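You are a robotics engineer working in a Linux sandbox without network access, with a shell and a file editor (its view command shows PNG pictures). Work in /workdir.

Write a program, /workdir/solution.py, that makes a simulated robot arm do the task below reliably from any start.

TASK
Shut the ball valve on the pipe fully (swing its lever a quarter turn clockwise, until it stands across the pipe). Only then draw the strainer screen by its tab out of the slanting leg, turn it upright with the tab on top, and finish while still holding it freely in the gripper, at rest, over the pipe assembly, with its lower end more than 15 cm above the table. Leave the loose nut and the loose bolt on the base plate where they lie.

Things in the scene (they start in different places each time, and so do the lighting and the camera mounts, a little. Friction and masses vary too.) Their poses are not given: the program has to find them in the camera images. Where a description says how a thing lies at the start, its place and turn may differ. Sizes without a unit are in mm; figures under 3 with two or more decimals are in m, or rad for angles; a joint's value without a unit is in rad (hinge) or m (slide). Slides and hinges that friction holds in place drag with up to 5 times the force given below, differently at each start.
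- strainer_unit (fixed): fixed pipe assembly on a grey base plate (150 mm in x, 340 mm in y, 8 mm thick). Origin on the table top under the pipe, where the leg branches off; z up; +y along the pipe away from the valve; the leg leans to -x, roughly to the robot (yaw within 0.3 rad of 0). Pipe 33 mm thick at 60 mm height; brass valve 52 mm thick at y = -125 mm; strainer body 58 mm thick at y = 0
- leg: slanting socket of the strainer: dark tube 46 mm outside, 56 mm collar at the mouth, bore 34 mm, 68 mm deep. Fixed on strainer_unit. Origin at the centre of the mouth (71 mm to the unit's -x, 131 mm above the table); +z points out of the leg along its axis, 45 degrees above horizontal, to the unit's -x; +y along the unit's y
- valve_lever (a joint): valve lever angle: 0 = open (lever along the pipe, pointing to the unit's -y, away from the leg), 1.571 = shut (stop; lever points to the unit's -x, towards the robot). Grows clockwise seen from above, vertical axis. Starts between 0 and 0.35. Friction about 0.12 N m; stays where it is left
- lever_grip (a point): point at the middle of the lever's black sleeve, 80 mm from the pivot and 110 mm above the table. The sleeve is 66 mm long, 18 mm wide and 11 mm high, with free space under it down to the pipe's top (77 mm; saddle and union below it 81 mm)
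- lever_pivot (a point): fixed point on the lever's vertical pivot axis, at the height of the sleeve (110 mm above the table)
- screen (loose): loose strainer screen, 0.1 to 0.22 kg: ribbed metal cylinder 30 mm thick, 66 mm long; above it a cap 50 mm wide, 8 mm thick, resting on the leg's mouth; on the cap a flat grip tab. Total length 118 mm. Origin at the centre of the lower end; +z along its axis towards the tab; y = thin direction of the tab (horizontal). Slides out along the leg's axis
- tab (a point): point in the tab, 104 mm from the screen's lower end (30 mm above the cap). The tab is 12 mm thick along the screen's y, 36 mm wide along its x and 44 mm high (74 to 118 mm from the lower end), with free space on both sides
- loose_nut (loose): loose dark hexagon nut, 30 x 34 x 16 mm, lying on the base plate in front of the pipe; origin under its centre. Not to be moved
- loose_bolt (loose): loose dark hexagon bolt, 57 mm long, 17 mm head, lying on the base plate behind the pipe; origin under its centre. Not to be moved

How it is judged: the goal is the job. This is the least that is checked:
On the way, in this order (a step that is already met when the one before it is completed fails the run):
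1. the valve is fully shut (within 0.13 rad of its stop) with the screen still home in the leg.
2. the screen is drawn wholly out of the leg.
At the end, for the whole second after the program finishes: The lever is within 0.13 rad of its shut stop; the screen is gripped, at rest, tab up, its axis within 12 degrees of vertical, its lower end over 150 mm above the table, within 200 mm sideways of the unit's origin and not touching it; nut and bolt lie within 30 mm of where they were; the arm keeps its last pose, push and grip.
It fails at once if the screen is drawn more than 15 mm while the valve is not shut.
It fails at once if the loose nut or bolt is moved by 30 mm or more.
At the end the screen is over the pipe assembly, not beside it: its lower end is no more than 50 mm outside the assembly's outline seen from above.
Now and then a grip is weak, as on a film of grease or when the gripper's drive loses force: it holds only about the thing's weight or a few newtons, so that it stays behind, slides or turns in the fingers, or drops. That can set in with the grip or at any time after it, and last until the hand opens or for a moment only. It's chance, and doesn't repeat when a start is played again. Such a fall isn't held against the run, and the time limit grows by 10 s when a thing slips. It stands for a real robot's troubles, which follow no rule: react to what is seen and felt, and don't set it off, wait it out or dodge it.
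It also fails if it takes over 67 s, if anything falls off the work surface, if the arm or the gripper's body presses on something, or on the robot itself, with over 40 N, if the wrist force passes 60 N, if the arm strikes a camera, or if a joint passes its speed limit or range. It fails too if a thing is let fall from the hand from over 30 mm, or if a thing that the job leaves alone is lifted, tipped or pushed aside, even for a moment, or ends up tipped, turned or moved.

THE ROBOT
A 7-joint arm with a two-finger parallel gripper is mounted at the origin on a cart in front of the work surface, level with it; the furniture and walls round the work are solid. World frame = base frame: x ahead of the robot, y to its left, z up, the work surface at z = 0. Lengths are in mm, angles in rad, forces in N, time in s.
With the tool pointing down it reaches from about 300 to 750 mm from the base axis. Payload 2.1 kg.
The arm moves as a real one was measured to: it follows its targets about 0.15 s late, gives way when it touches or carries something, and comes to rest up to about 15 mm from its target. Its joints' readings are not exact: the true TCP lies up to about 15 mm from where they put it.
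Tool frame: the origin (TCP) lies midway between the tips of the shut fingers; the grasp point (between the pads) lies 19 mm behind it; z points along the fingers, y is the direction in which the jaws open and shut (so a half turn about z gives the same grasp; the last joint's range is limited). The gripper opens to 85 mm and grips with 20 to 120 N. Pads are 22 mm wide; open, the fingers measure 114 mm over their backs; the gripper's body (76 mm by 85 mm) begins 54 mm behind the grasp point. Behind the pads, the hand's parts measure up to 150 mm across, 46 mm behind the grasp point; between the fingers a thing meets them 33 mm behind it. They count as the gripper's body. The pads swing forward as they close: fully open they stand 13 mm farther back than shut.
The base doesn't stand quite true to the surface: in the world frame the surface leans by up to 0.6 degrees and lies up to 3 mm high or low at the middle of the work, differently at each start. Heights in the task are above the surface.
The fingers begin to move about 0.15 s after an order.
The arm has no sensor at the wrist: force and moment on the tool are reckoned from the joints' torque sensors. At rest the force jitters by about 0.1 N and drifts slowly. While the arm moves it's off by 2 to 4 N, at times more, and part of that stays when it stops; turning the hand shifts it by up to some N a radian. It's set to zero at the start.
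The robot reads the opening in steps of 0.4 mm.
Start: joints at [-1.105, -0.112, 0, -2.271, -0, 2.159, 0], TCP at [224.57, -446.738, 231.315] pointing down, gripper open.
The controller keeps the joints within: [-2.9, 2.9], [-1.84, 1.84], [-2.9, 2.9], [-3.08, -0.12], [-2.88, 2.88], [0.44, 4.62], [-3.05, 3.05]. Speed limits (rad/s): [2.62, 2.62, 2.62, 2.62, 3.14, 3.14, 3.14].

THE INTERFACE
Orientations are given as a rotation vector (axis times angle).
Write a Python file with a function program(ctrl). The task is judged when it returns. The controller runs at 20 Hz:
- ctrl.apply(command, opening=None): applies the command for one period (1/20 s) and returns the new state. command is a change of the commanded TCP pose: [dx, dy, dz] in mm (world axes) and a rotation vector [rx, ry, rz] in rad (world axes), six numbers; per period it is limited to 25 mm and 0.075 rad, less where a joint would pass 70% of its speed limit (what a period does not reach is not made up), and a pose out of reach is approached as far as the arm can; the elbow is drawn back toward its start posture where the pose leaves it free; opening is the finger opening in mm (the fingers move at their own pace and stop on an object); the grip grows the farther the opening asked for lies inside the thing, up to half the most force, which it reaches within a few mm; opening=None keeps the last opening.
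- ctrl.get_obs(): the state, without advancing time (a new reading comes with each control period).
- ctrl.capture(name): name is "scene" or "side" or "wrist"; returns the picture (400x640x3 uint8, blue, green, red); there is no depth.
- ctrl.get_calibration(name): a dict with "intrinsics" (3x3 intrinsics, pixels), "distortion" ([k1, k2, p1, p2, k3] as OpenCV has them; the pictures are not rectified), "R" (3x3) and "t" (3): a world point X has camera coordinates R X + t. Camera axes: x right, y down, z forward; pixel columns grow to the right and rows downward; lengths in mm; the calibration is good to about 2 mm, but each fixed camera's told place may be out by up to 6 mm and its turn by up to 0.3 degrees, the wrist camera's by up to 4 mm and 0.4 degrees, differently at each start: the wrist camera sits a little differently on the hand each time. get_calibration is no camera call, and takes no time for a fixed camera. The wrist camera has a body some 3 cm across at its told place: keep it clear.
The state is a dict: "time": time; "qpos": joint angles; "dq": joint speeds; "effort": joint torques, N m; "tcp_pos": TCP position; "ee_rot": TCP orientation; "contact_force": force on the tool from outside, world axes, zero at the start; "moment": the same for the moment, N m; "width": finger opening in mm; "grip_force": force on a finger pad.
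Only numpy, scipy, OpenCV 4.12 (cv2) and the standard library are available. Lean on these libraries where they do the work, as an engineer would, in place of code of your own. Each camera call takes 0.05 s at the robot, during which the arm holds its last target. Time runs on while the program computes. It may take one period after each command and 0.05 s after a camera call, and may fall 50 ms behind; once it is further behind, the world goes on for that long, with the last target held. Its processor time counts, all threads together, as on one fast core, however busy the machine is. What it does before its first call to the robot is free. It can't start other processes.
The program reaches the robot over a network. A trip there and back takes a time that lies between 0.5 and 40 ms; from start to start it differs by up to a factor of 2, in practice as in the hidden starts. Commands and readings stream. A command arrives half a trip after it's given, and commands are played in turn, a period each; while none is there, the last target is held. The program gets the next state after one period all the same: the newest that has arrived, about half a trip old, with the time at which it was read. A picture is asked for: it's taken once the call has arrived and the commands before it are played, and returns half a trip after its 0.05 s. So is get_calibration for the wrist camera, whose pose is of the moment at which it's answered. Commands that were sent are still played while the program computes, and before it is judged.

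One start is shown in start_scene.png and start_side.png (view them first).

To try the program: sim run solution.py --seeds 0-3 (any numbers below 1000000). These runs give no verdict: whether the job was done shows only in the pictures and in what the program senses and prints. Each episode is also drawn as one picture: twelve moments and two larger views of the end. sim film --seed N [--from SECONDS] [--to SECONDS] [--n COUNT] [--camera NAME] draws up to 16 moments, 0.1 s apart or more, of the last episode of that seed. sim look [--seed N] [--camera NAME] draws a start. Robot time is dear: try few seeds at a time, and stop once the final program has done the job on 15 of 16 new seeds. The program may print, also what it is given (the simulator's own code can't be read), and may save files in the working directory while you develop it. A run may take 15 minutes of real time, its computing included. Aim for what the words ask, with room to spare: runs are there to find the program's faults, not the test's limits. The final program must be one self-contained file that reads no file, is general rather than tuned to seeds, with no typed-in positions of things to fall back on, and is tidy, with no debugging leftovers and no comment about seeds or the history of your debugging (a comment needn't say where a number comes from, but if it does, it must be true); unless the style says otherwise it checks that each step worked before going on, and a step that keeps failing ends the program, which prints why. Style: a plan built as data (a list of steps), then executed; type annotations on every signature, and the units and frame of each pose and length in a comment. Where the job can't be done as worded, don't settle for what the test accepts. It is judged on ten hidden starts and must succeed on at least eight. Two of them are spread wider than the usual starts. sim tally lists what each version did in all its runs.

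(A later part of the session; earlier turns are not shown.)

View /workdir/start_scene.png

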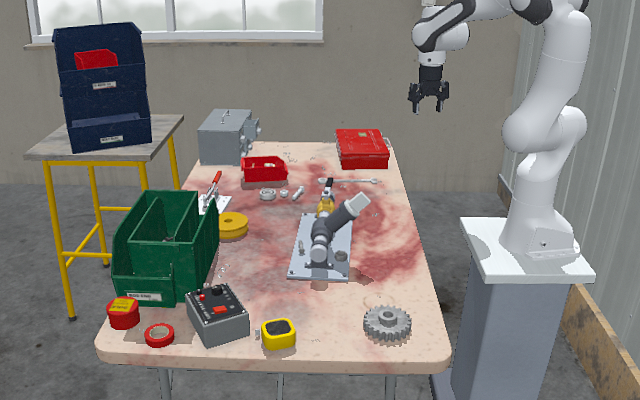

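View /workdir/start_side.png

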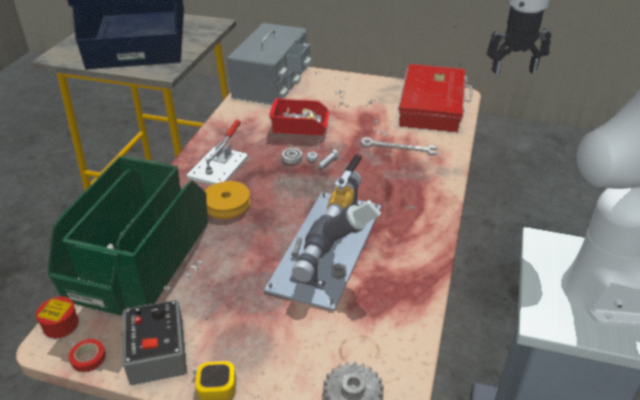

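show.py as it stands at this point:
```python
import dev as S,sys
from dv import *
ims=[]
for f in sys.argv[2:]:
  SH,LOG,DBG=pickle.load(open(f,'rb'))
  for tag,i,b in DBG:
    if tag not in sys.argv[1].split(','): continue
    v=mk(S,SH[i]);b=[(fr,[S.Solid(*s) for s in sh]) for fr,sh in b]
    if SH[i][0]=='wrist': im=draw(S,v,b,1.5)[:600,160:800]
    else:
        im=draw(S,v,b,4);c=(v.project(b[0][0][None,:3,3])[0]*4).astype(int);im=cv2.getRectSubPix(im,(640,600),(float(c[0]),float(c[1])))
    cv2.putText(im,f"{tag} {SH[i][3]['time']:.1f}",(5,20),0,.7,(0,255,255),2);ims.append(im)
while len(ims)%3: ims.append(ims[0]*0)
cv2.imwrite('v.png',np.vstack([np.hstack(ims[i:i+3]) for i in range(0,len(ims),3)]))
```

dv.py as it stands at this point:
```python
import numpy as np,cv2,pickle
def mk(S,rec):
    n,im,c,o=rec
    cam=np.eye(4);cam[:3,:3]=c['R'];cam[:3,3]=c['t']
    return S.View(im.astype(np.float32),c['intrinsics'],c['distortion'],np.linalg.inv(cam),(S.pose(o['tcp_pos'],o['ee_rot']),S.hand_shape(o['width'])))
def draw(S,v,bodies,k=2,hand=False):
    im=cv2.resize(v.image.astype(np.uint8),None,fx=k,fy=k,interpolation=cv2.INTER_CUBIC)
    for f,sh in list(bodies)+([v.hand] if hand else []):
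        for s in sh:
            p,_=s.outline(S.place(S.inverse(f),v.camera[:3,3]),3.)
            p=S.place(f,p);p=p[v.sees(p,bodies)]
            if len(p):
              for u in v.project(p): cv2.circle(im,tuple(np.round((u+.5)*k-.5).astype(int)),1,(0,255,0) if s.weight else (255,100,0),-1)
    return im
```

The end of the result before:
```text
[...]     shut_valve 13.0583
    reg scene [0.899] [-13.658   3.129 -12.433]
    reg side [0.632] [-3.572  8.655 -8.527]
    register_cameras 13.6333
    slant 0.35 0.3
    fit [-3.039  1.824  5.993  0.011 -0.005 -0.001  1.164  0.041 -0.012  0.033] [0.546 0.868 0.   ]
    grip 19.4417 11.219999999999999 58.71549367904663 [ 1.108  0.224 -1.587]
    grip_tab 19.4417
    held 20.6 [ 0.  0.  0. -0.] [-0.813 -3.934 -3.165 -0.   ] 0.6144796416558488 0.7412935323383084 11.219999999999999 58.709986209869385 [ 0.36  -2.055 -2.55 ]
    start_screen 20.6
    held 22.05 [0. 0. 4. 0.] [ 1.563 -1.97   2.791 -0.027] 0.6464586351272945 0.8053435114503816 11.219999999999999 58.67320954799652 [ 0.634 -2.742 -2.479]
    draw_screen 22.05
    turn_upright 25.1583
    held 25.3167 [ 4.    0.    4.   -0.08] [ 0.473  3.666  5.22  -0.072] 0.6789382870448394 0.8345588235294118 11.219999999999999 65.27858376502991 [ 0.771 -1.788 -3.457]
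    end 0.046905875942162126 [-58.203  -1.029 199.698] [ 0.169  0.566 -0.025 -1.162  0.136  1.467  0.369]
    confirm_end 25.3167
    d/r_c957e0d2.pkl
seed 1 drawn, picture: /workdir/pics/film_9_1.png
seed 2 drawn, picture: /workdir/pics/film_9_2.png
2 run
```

```bash
cd /workdir; python3 show.py held,after d/r_c86798f3.pkl; cp v.png v2.png;  python3 show.py fit,after d/r_c957e0d2.pkl d/r_c86798f3.pkl
```

View /workdir/v.png

View /workdir/v2.png

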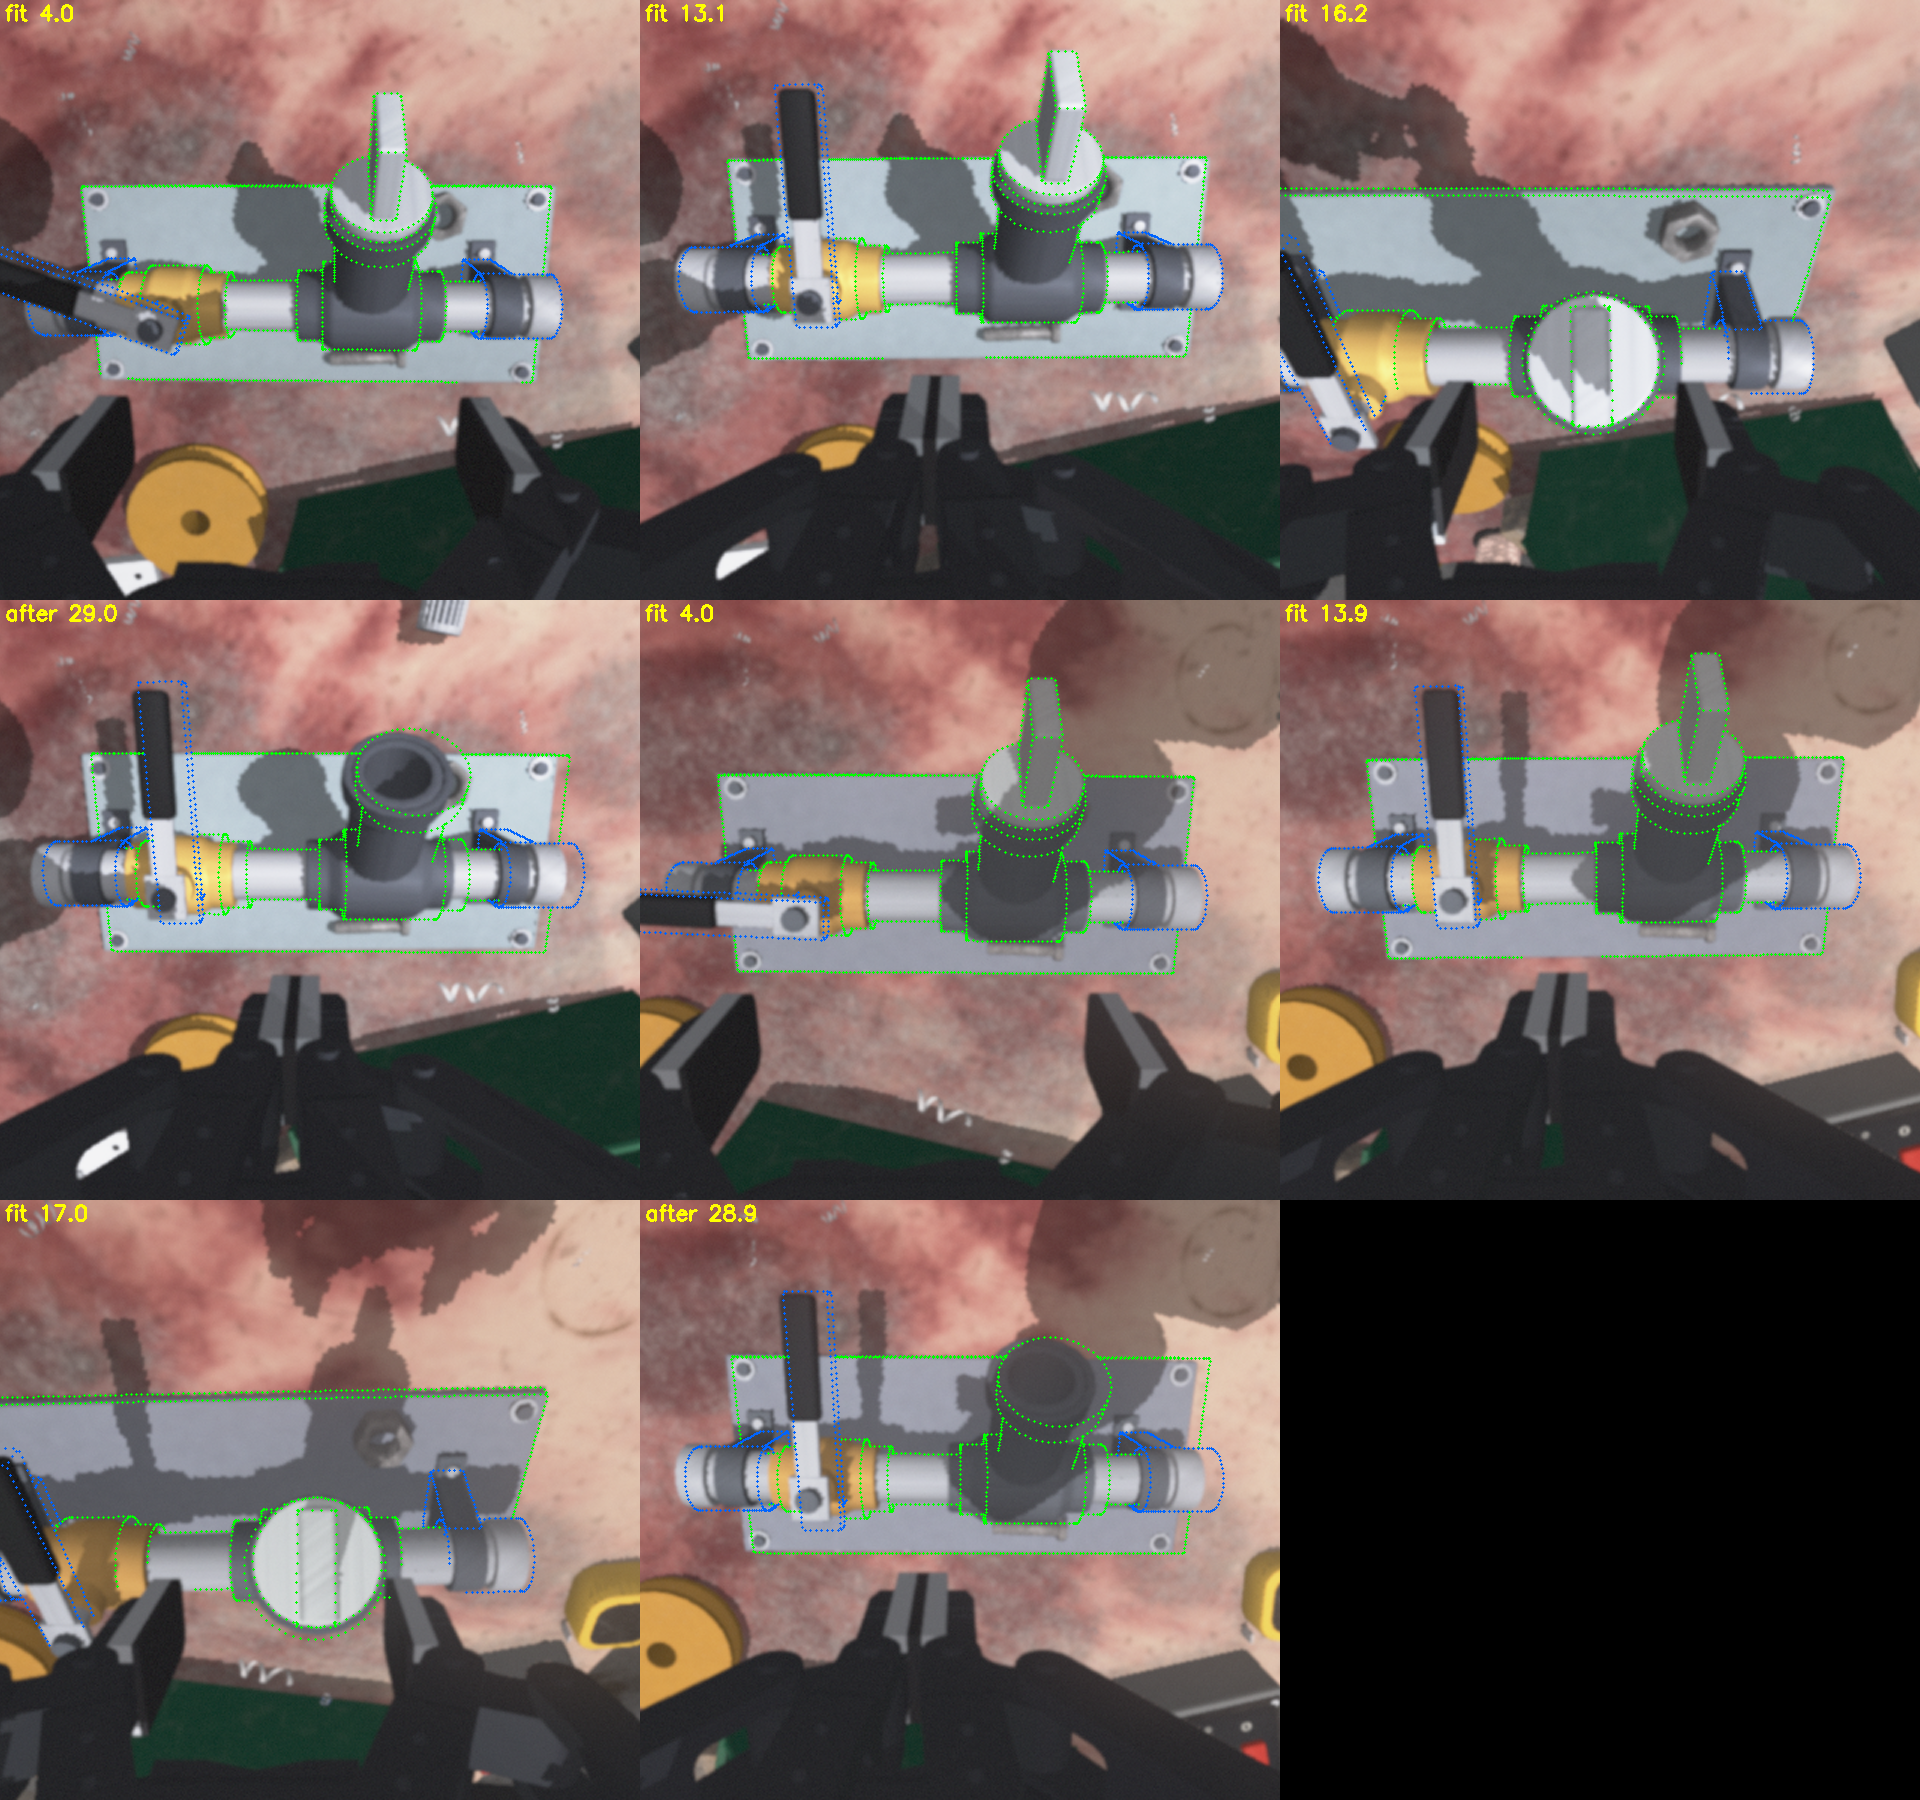

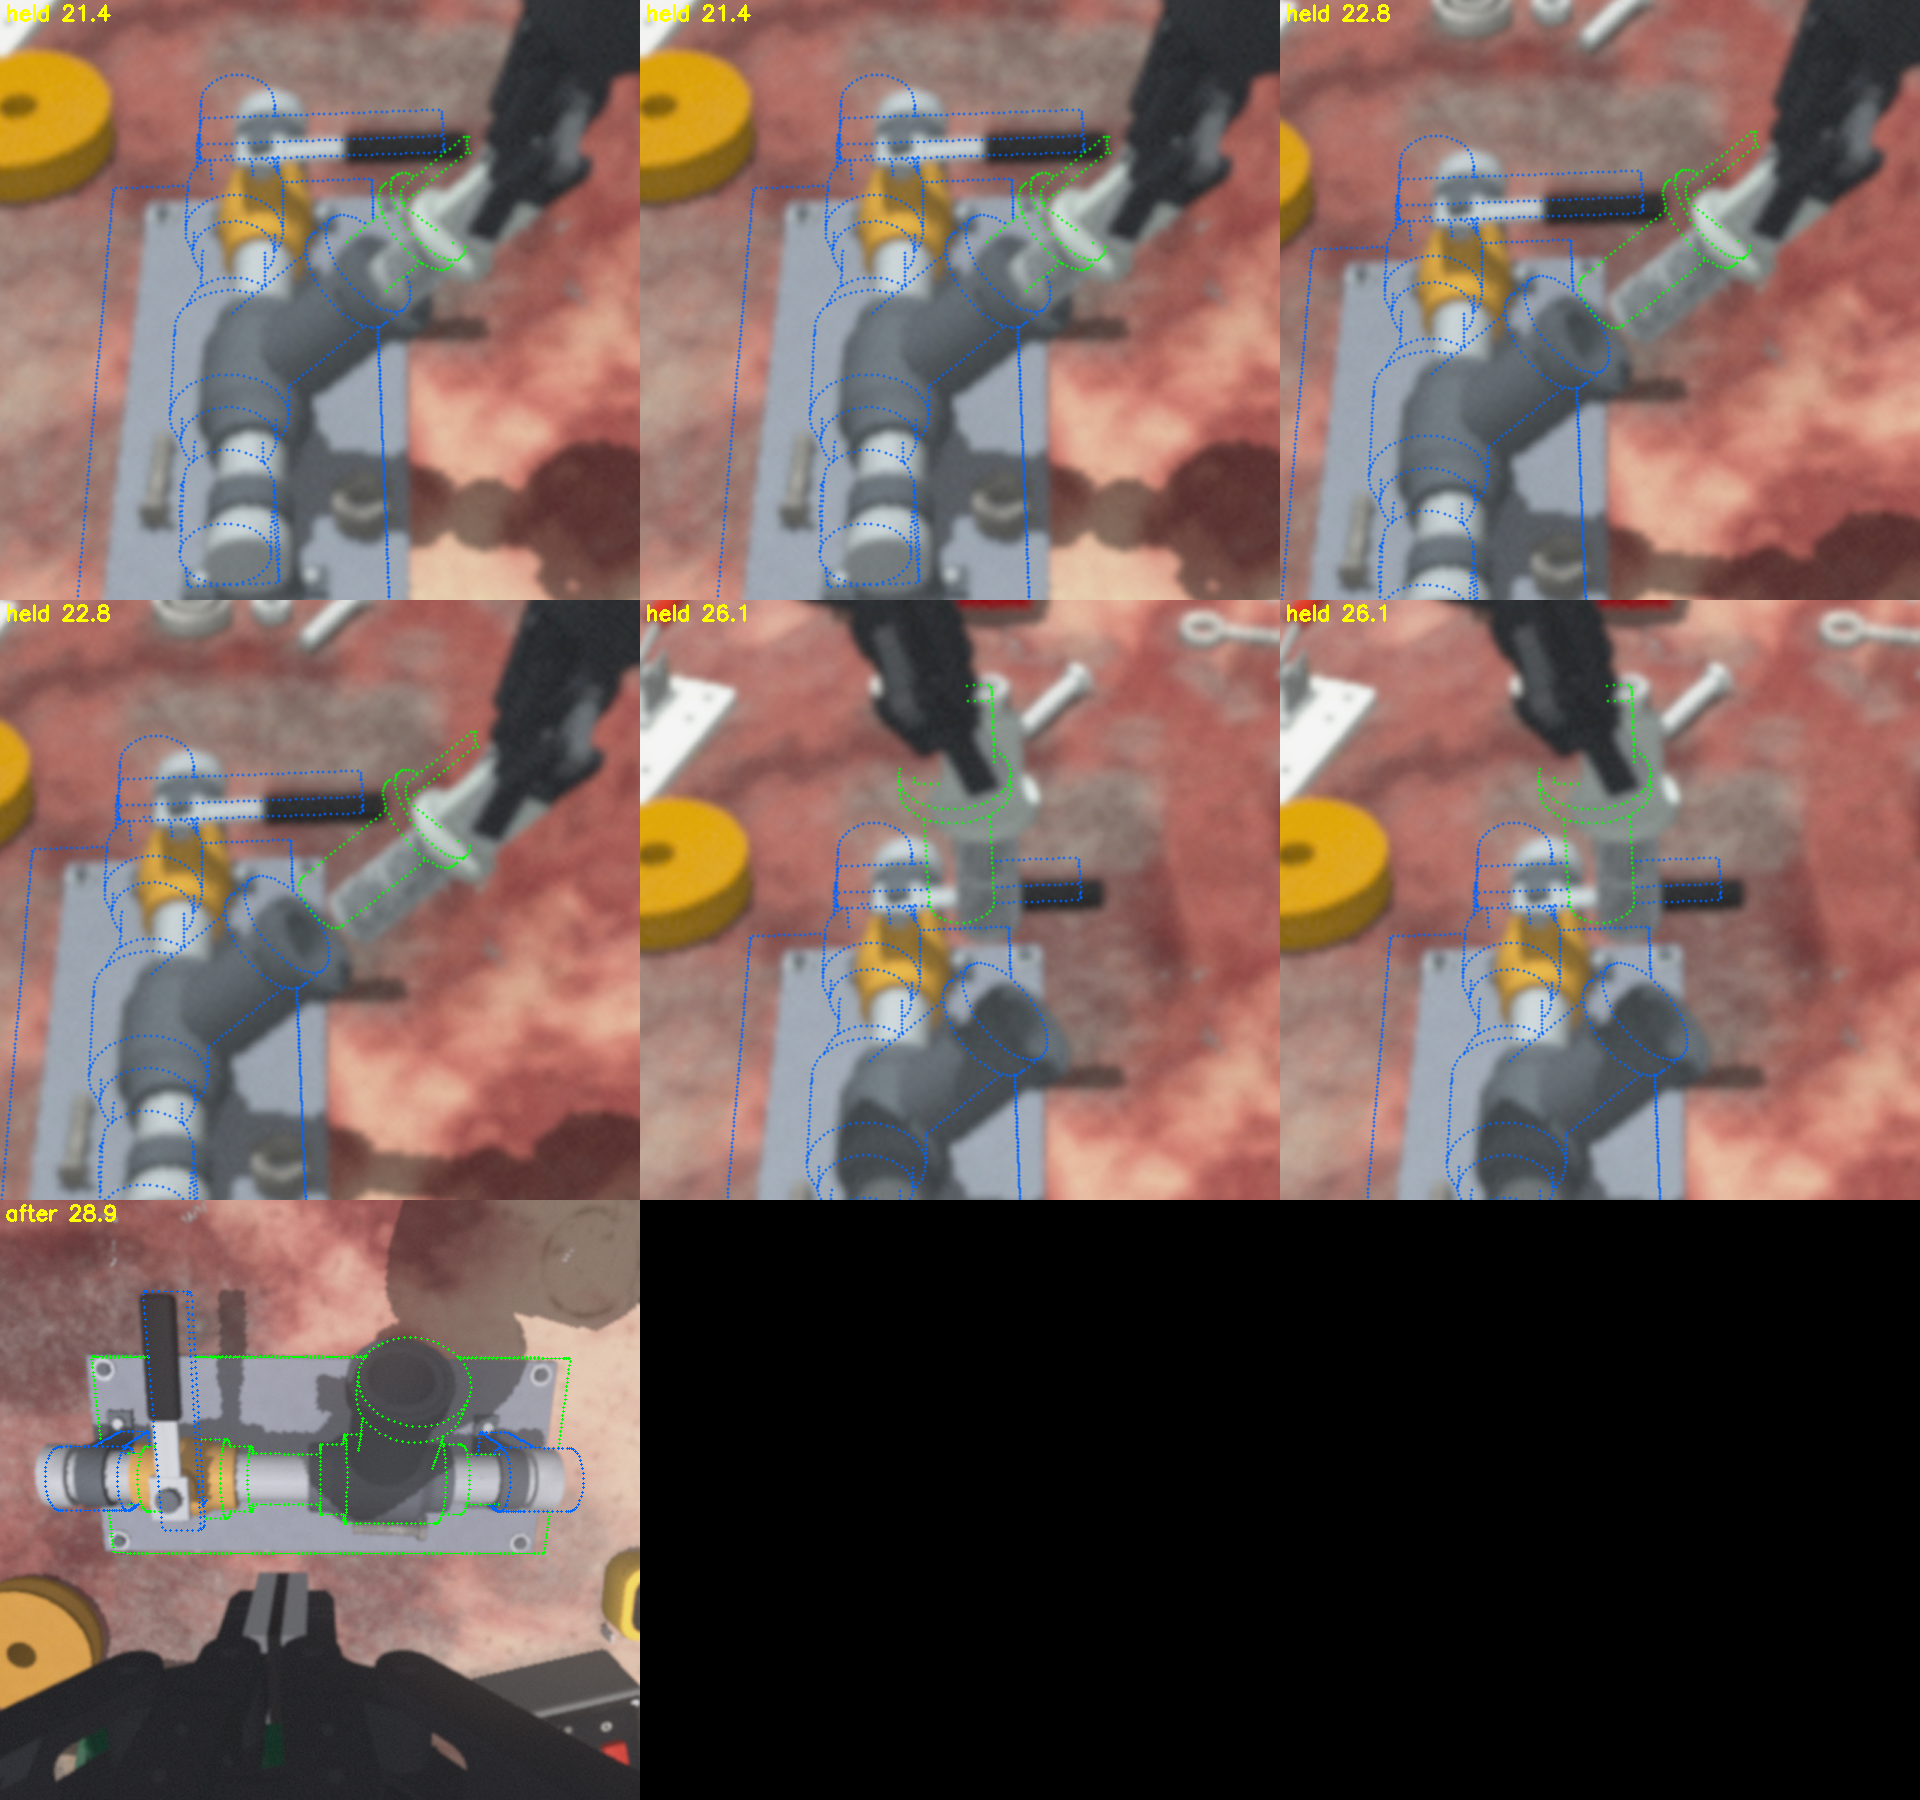

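```bash
cd /workdir; cat > t4.py <<'E'
from dv import *
np.set_printoptions(precision=1,suppress=True,linewidth=200)
r=[]
for f in ['d/r_c86798f3.pkl','d/r_c957e0d2.pkl']:
    SH,LOG,DBG=pickle.load(open(f,'rb'))
    r.append(np.hstack([s[1] for s in SH[-3:]]))
    print(np.array([o['grip_force'] for c,op,o in LOG if o['time']>18.5][:150]))
cv2.imwrite('v.png',np.vstack(r))
E
python3 t4.py; sim film --seed 1 --from 26.2 --to 28.4 --n 12
```

View /workdir/v.png

```text
[ 0.   0.   0.   0.   0.   0.   0.   0.   0.   0.   0.   0.   0.   0.   0.   0.   0.   0.   0.   0.   0.   0.   0.   0.   0.   0.   0.   0.   0.   0.   0.   0.5 62.2 62.2 62.1 62.2 62.2 62.2 62.2
 62.2 62.2 62.2 62.2 62.2 62.1 62.1 62.1 62.1 62.1 62.1 62.1 62.1 62.1 62.1 62.1 62.1 62.2 62.2 62.2 62.2 62.2 62.2 62.2 62.2 62.1 62.1 62.2 62.2 62.1 62.1 62.1 62.1 62.1 62.1 62.1 62.1 62.1 62.1
 62.1 62.1 62.1 62.1 62.1 62.1 62.1 62.1 62.1 62.1 62.2 62.2 62.2 62.1 62.1 62.1 62.1 62.1 62.1 62.1 62.1 62.1 62.1 62.1 62.1 62.1 62.1 62.1 62.1 62.1 62.1 62.1 62.1 62.1 62.1 62.1 62.1 62.1 62.1
 62.1 62.1 62.1 62.1 62.1 62.1 62.1 62.1 62.1 62.1 62.1 62.1 62.1 62.1 62.1 62.1 62.1 62.1 62.1 62.1 62.1 62.1 62.1 62.1 62.1 62.1  0.   0.   0.   0.   0.   0.   0. ]
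[ 0.   0.   0.   0.   0.   0.   0.   0.   0.   0.   0.   0.   0.   0.   0.   0.  58.7 58.7 58.7 58.7 58.7 58.7 58.7 58.7 58.7 58.7 58.7 58.7 58.7 58.7 58.7 58.6 58.7 58.6 58.6 58.7 58.7 58.7 58.7
 58.7 58.7 58.7 58.7 58.7 58.7 58.7 58.7 58.7 58.7 58.7 58.7 58.7 58.7 58.7 58.7 58.7 58.7 58.7 58.7 58.7 58.7 58.7 58.7 58.7 58.7 58.7 58.7 58.7 58.7 58.6 65.3 65.3 65.3 65.3 65.3 65.3 65.3 65.3
 65.3 65.3 65.3 65.3 65.3 65.3 65.3 65.3 65.3 65.3 65.3 65.3 65.3 65.3 65.3 65.3 65.3 65.3 65.3 65.3 65.3 65.3 65.3 65.3 65.3 65.3 65.3 65.3 65.3 65.3 65.3 65.3 65.3 65.3 65.3 65.3 65.3 65.3 65.3
 65.3 65.3 65.3 65.3 65.3 65.3 65.3 65.3 65.3 65.3  0.   0.   0.   0.   0.   0.   0.   0.   0.   0.   0.   0.   0.   0.   0.   0.   0.   0.   0.   0.   0.   0.   0. ]
picture: /workdir/pics/part_0_1.png
```

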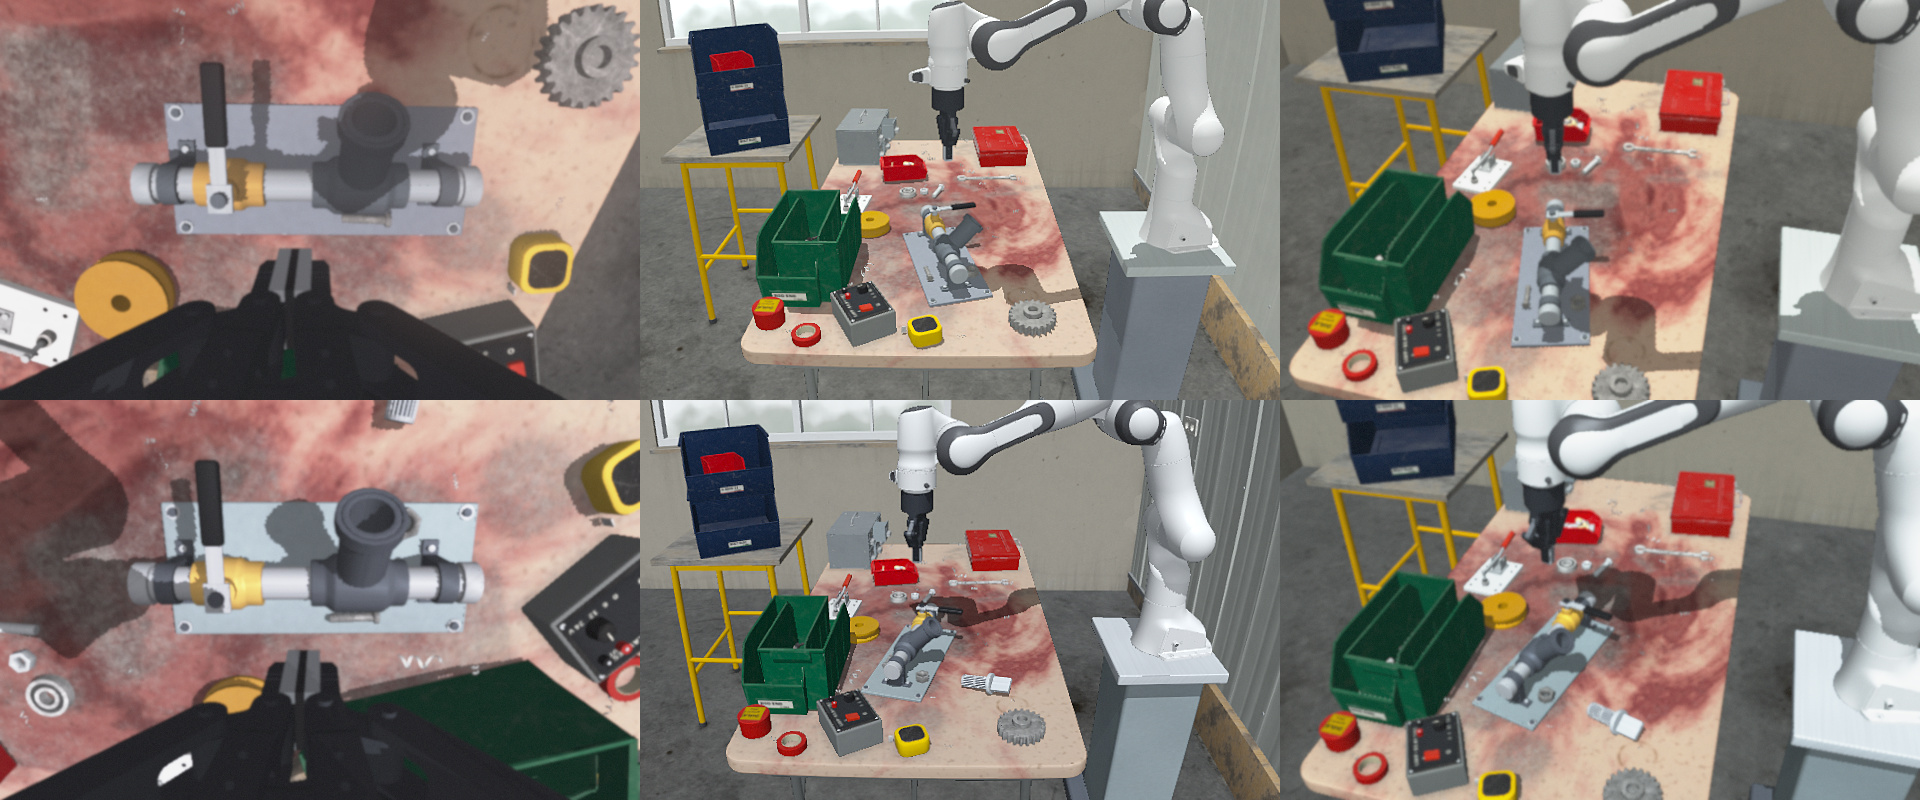

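View /workdir/pics/part_0_1.png

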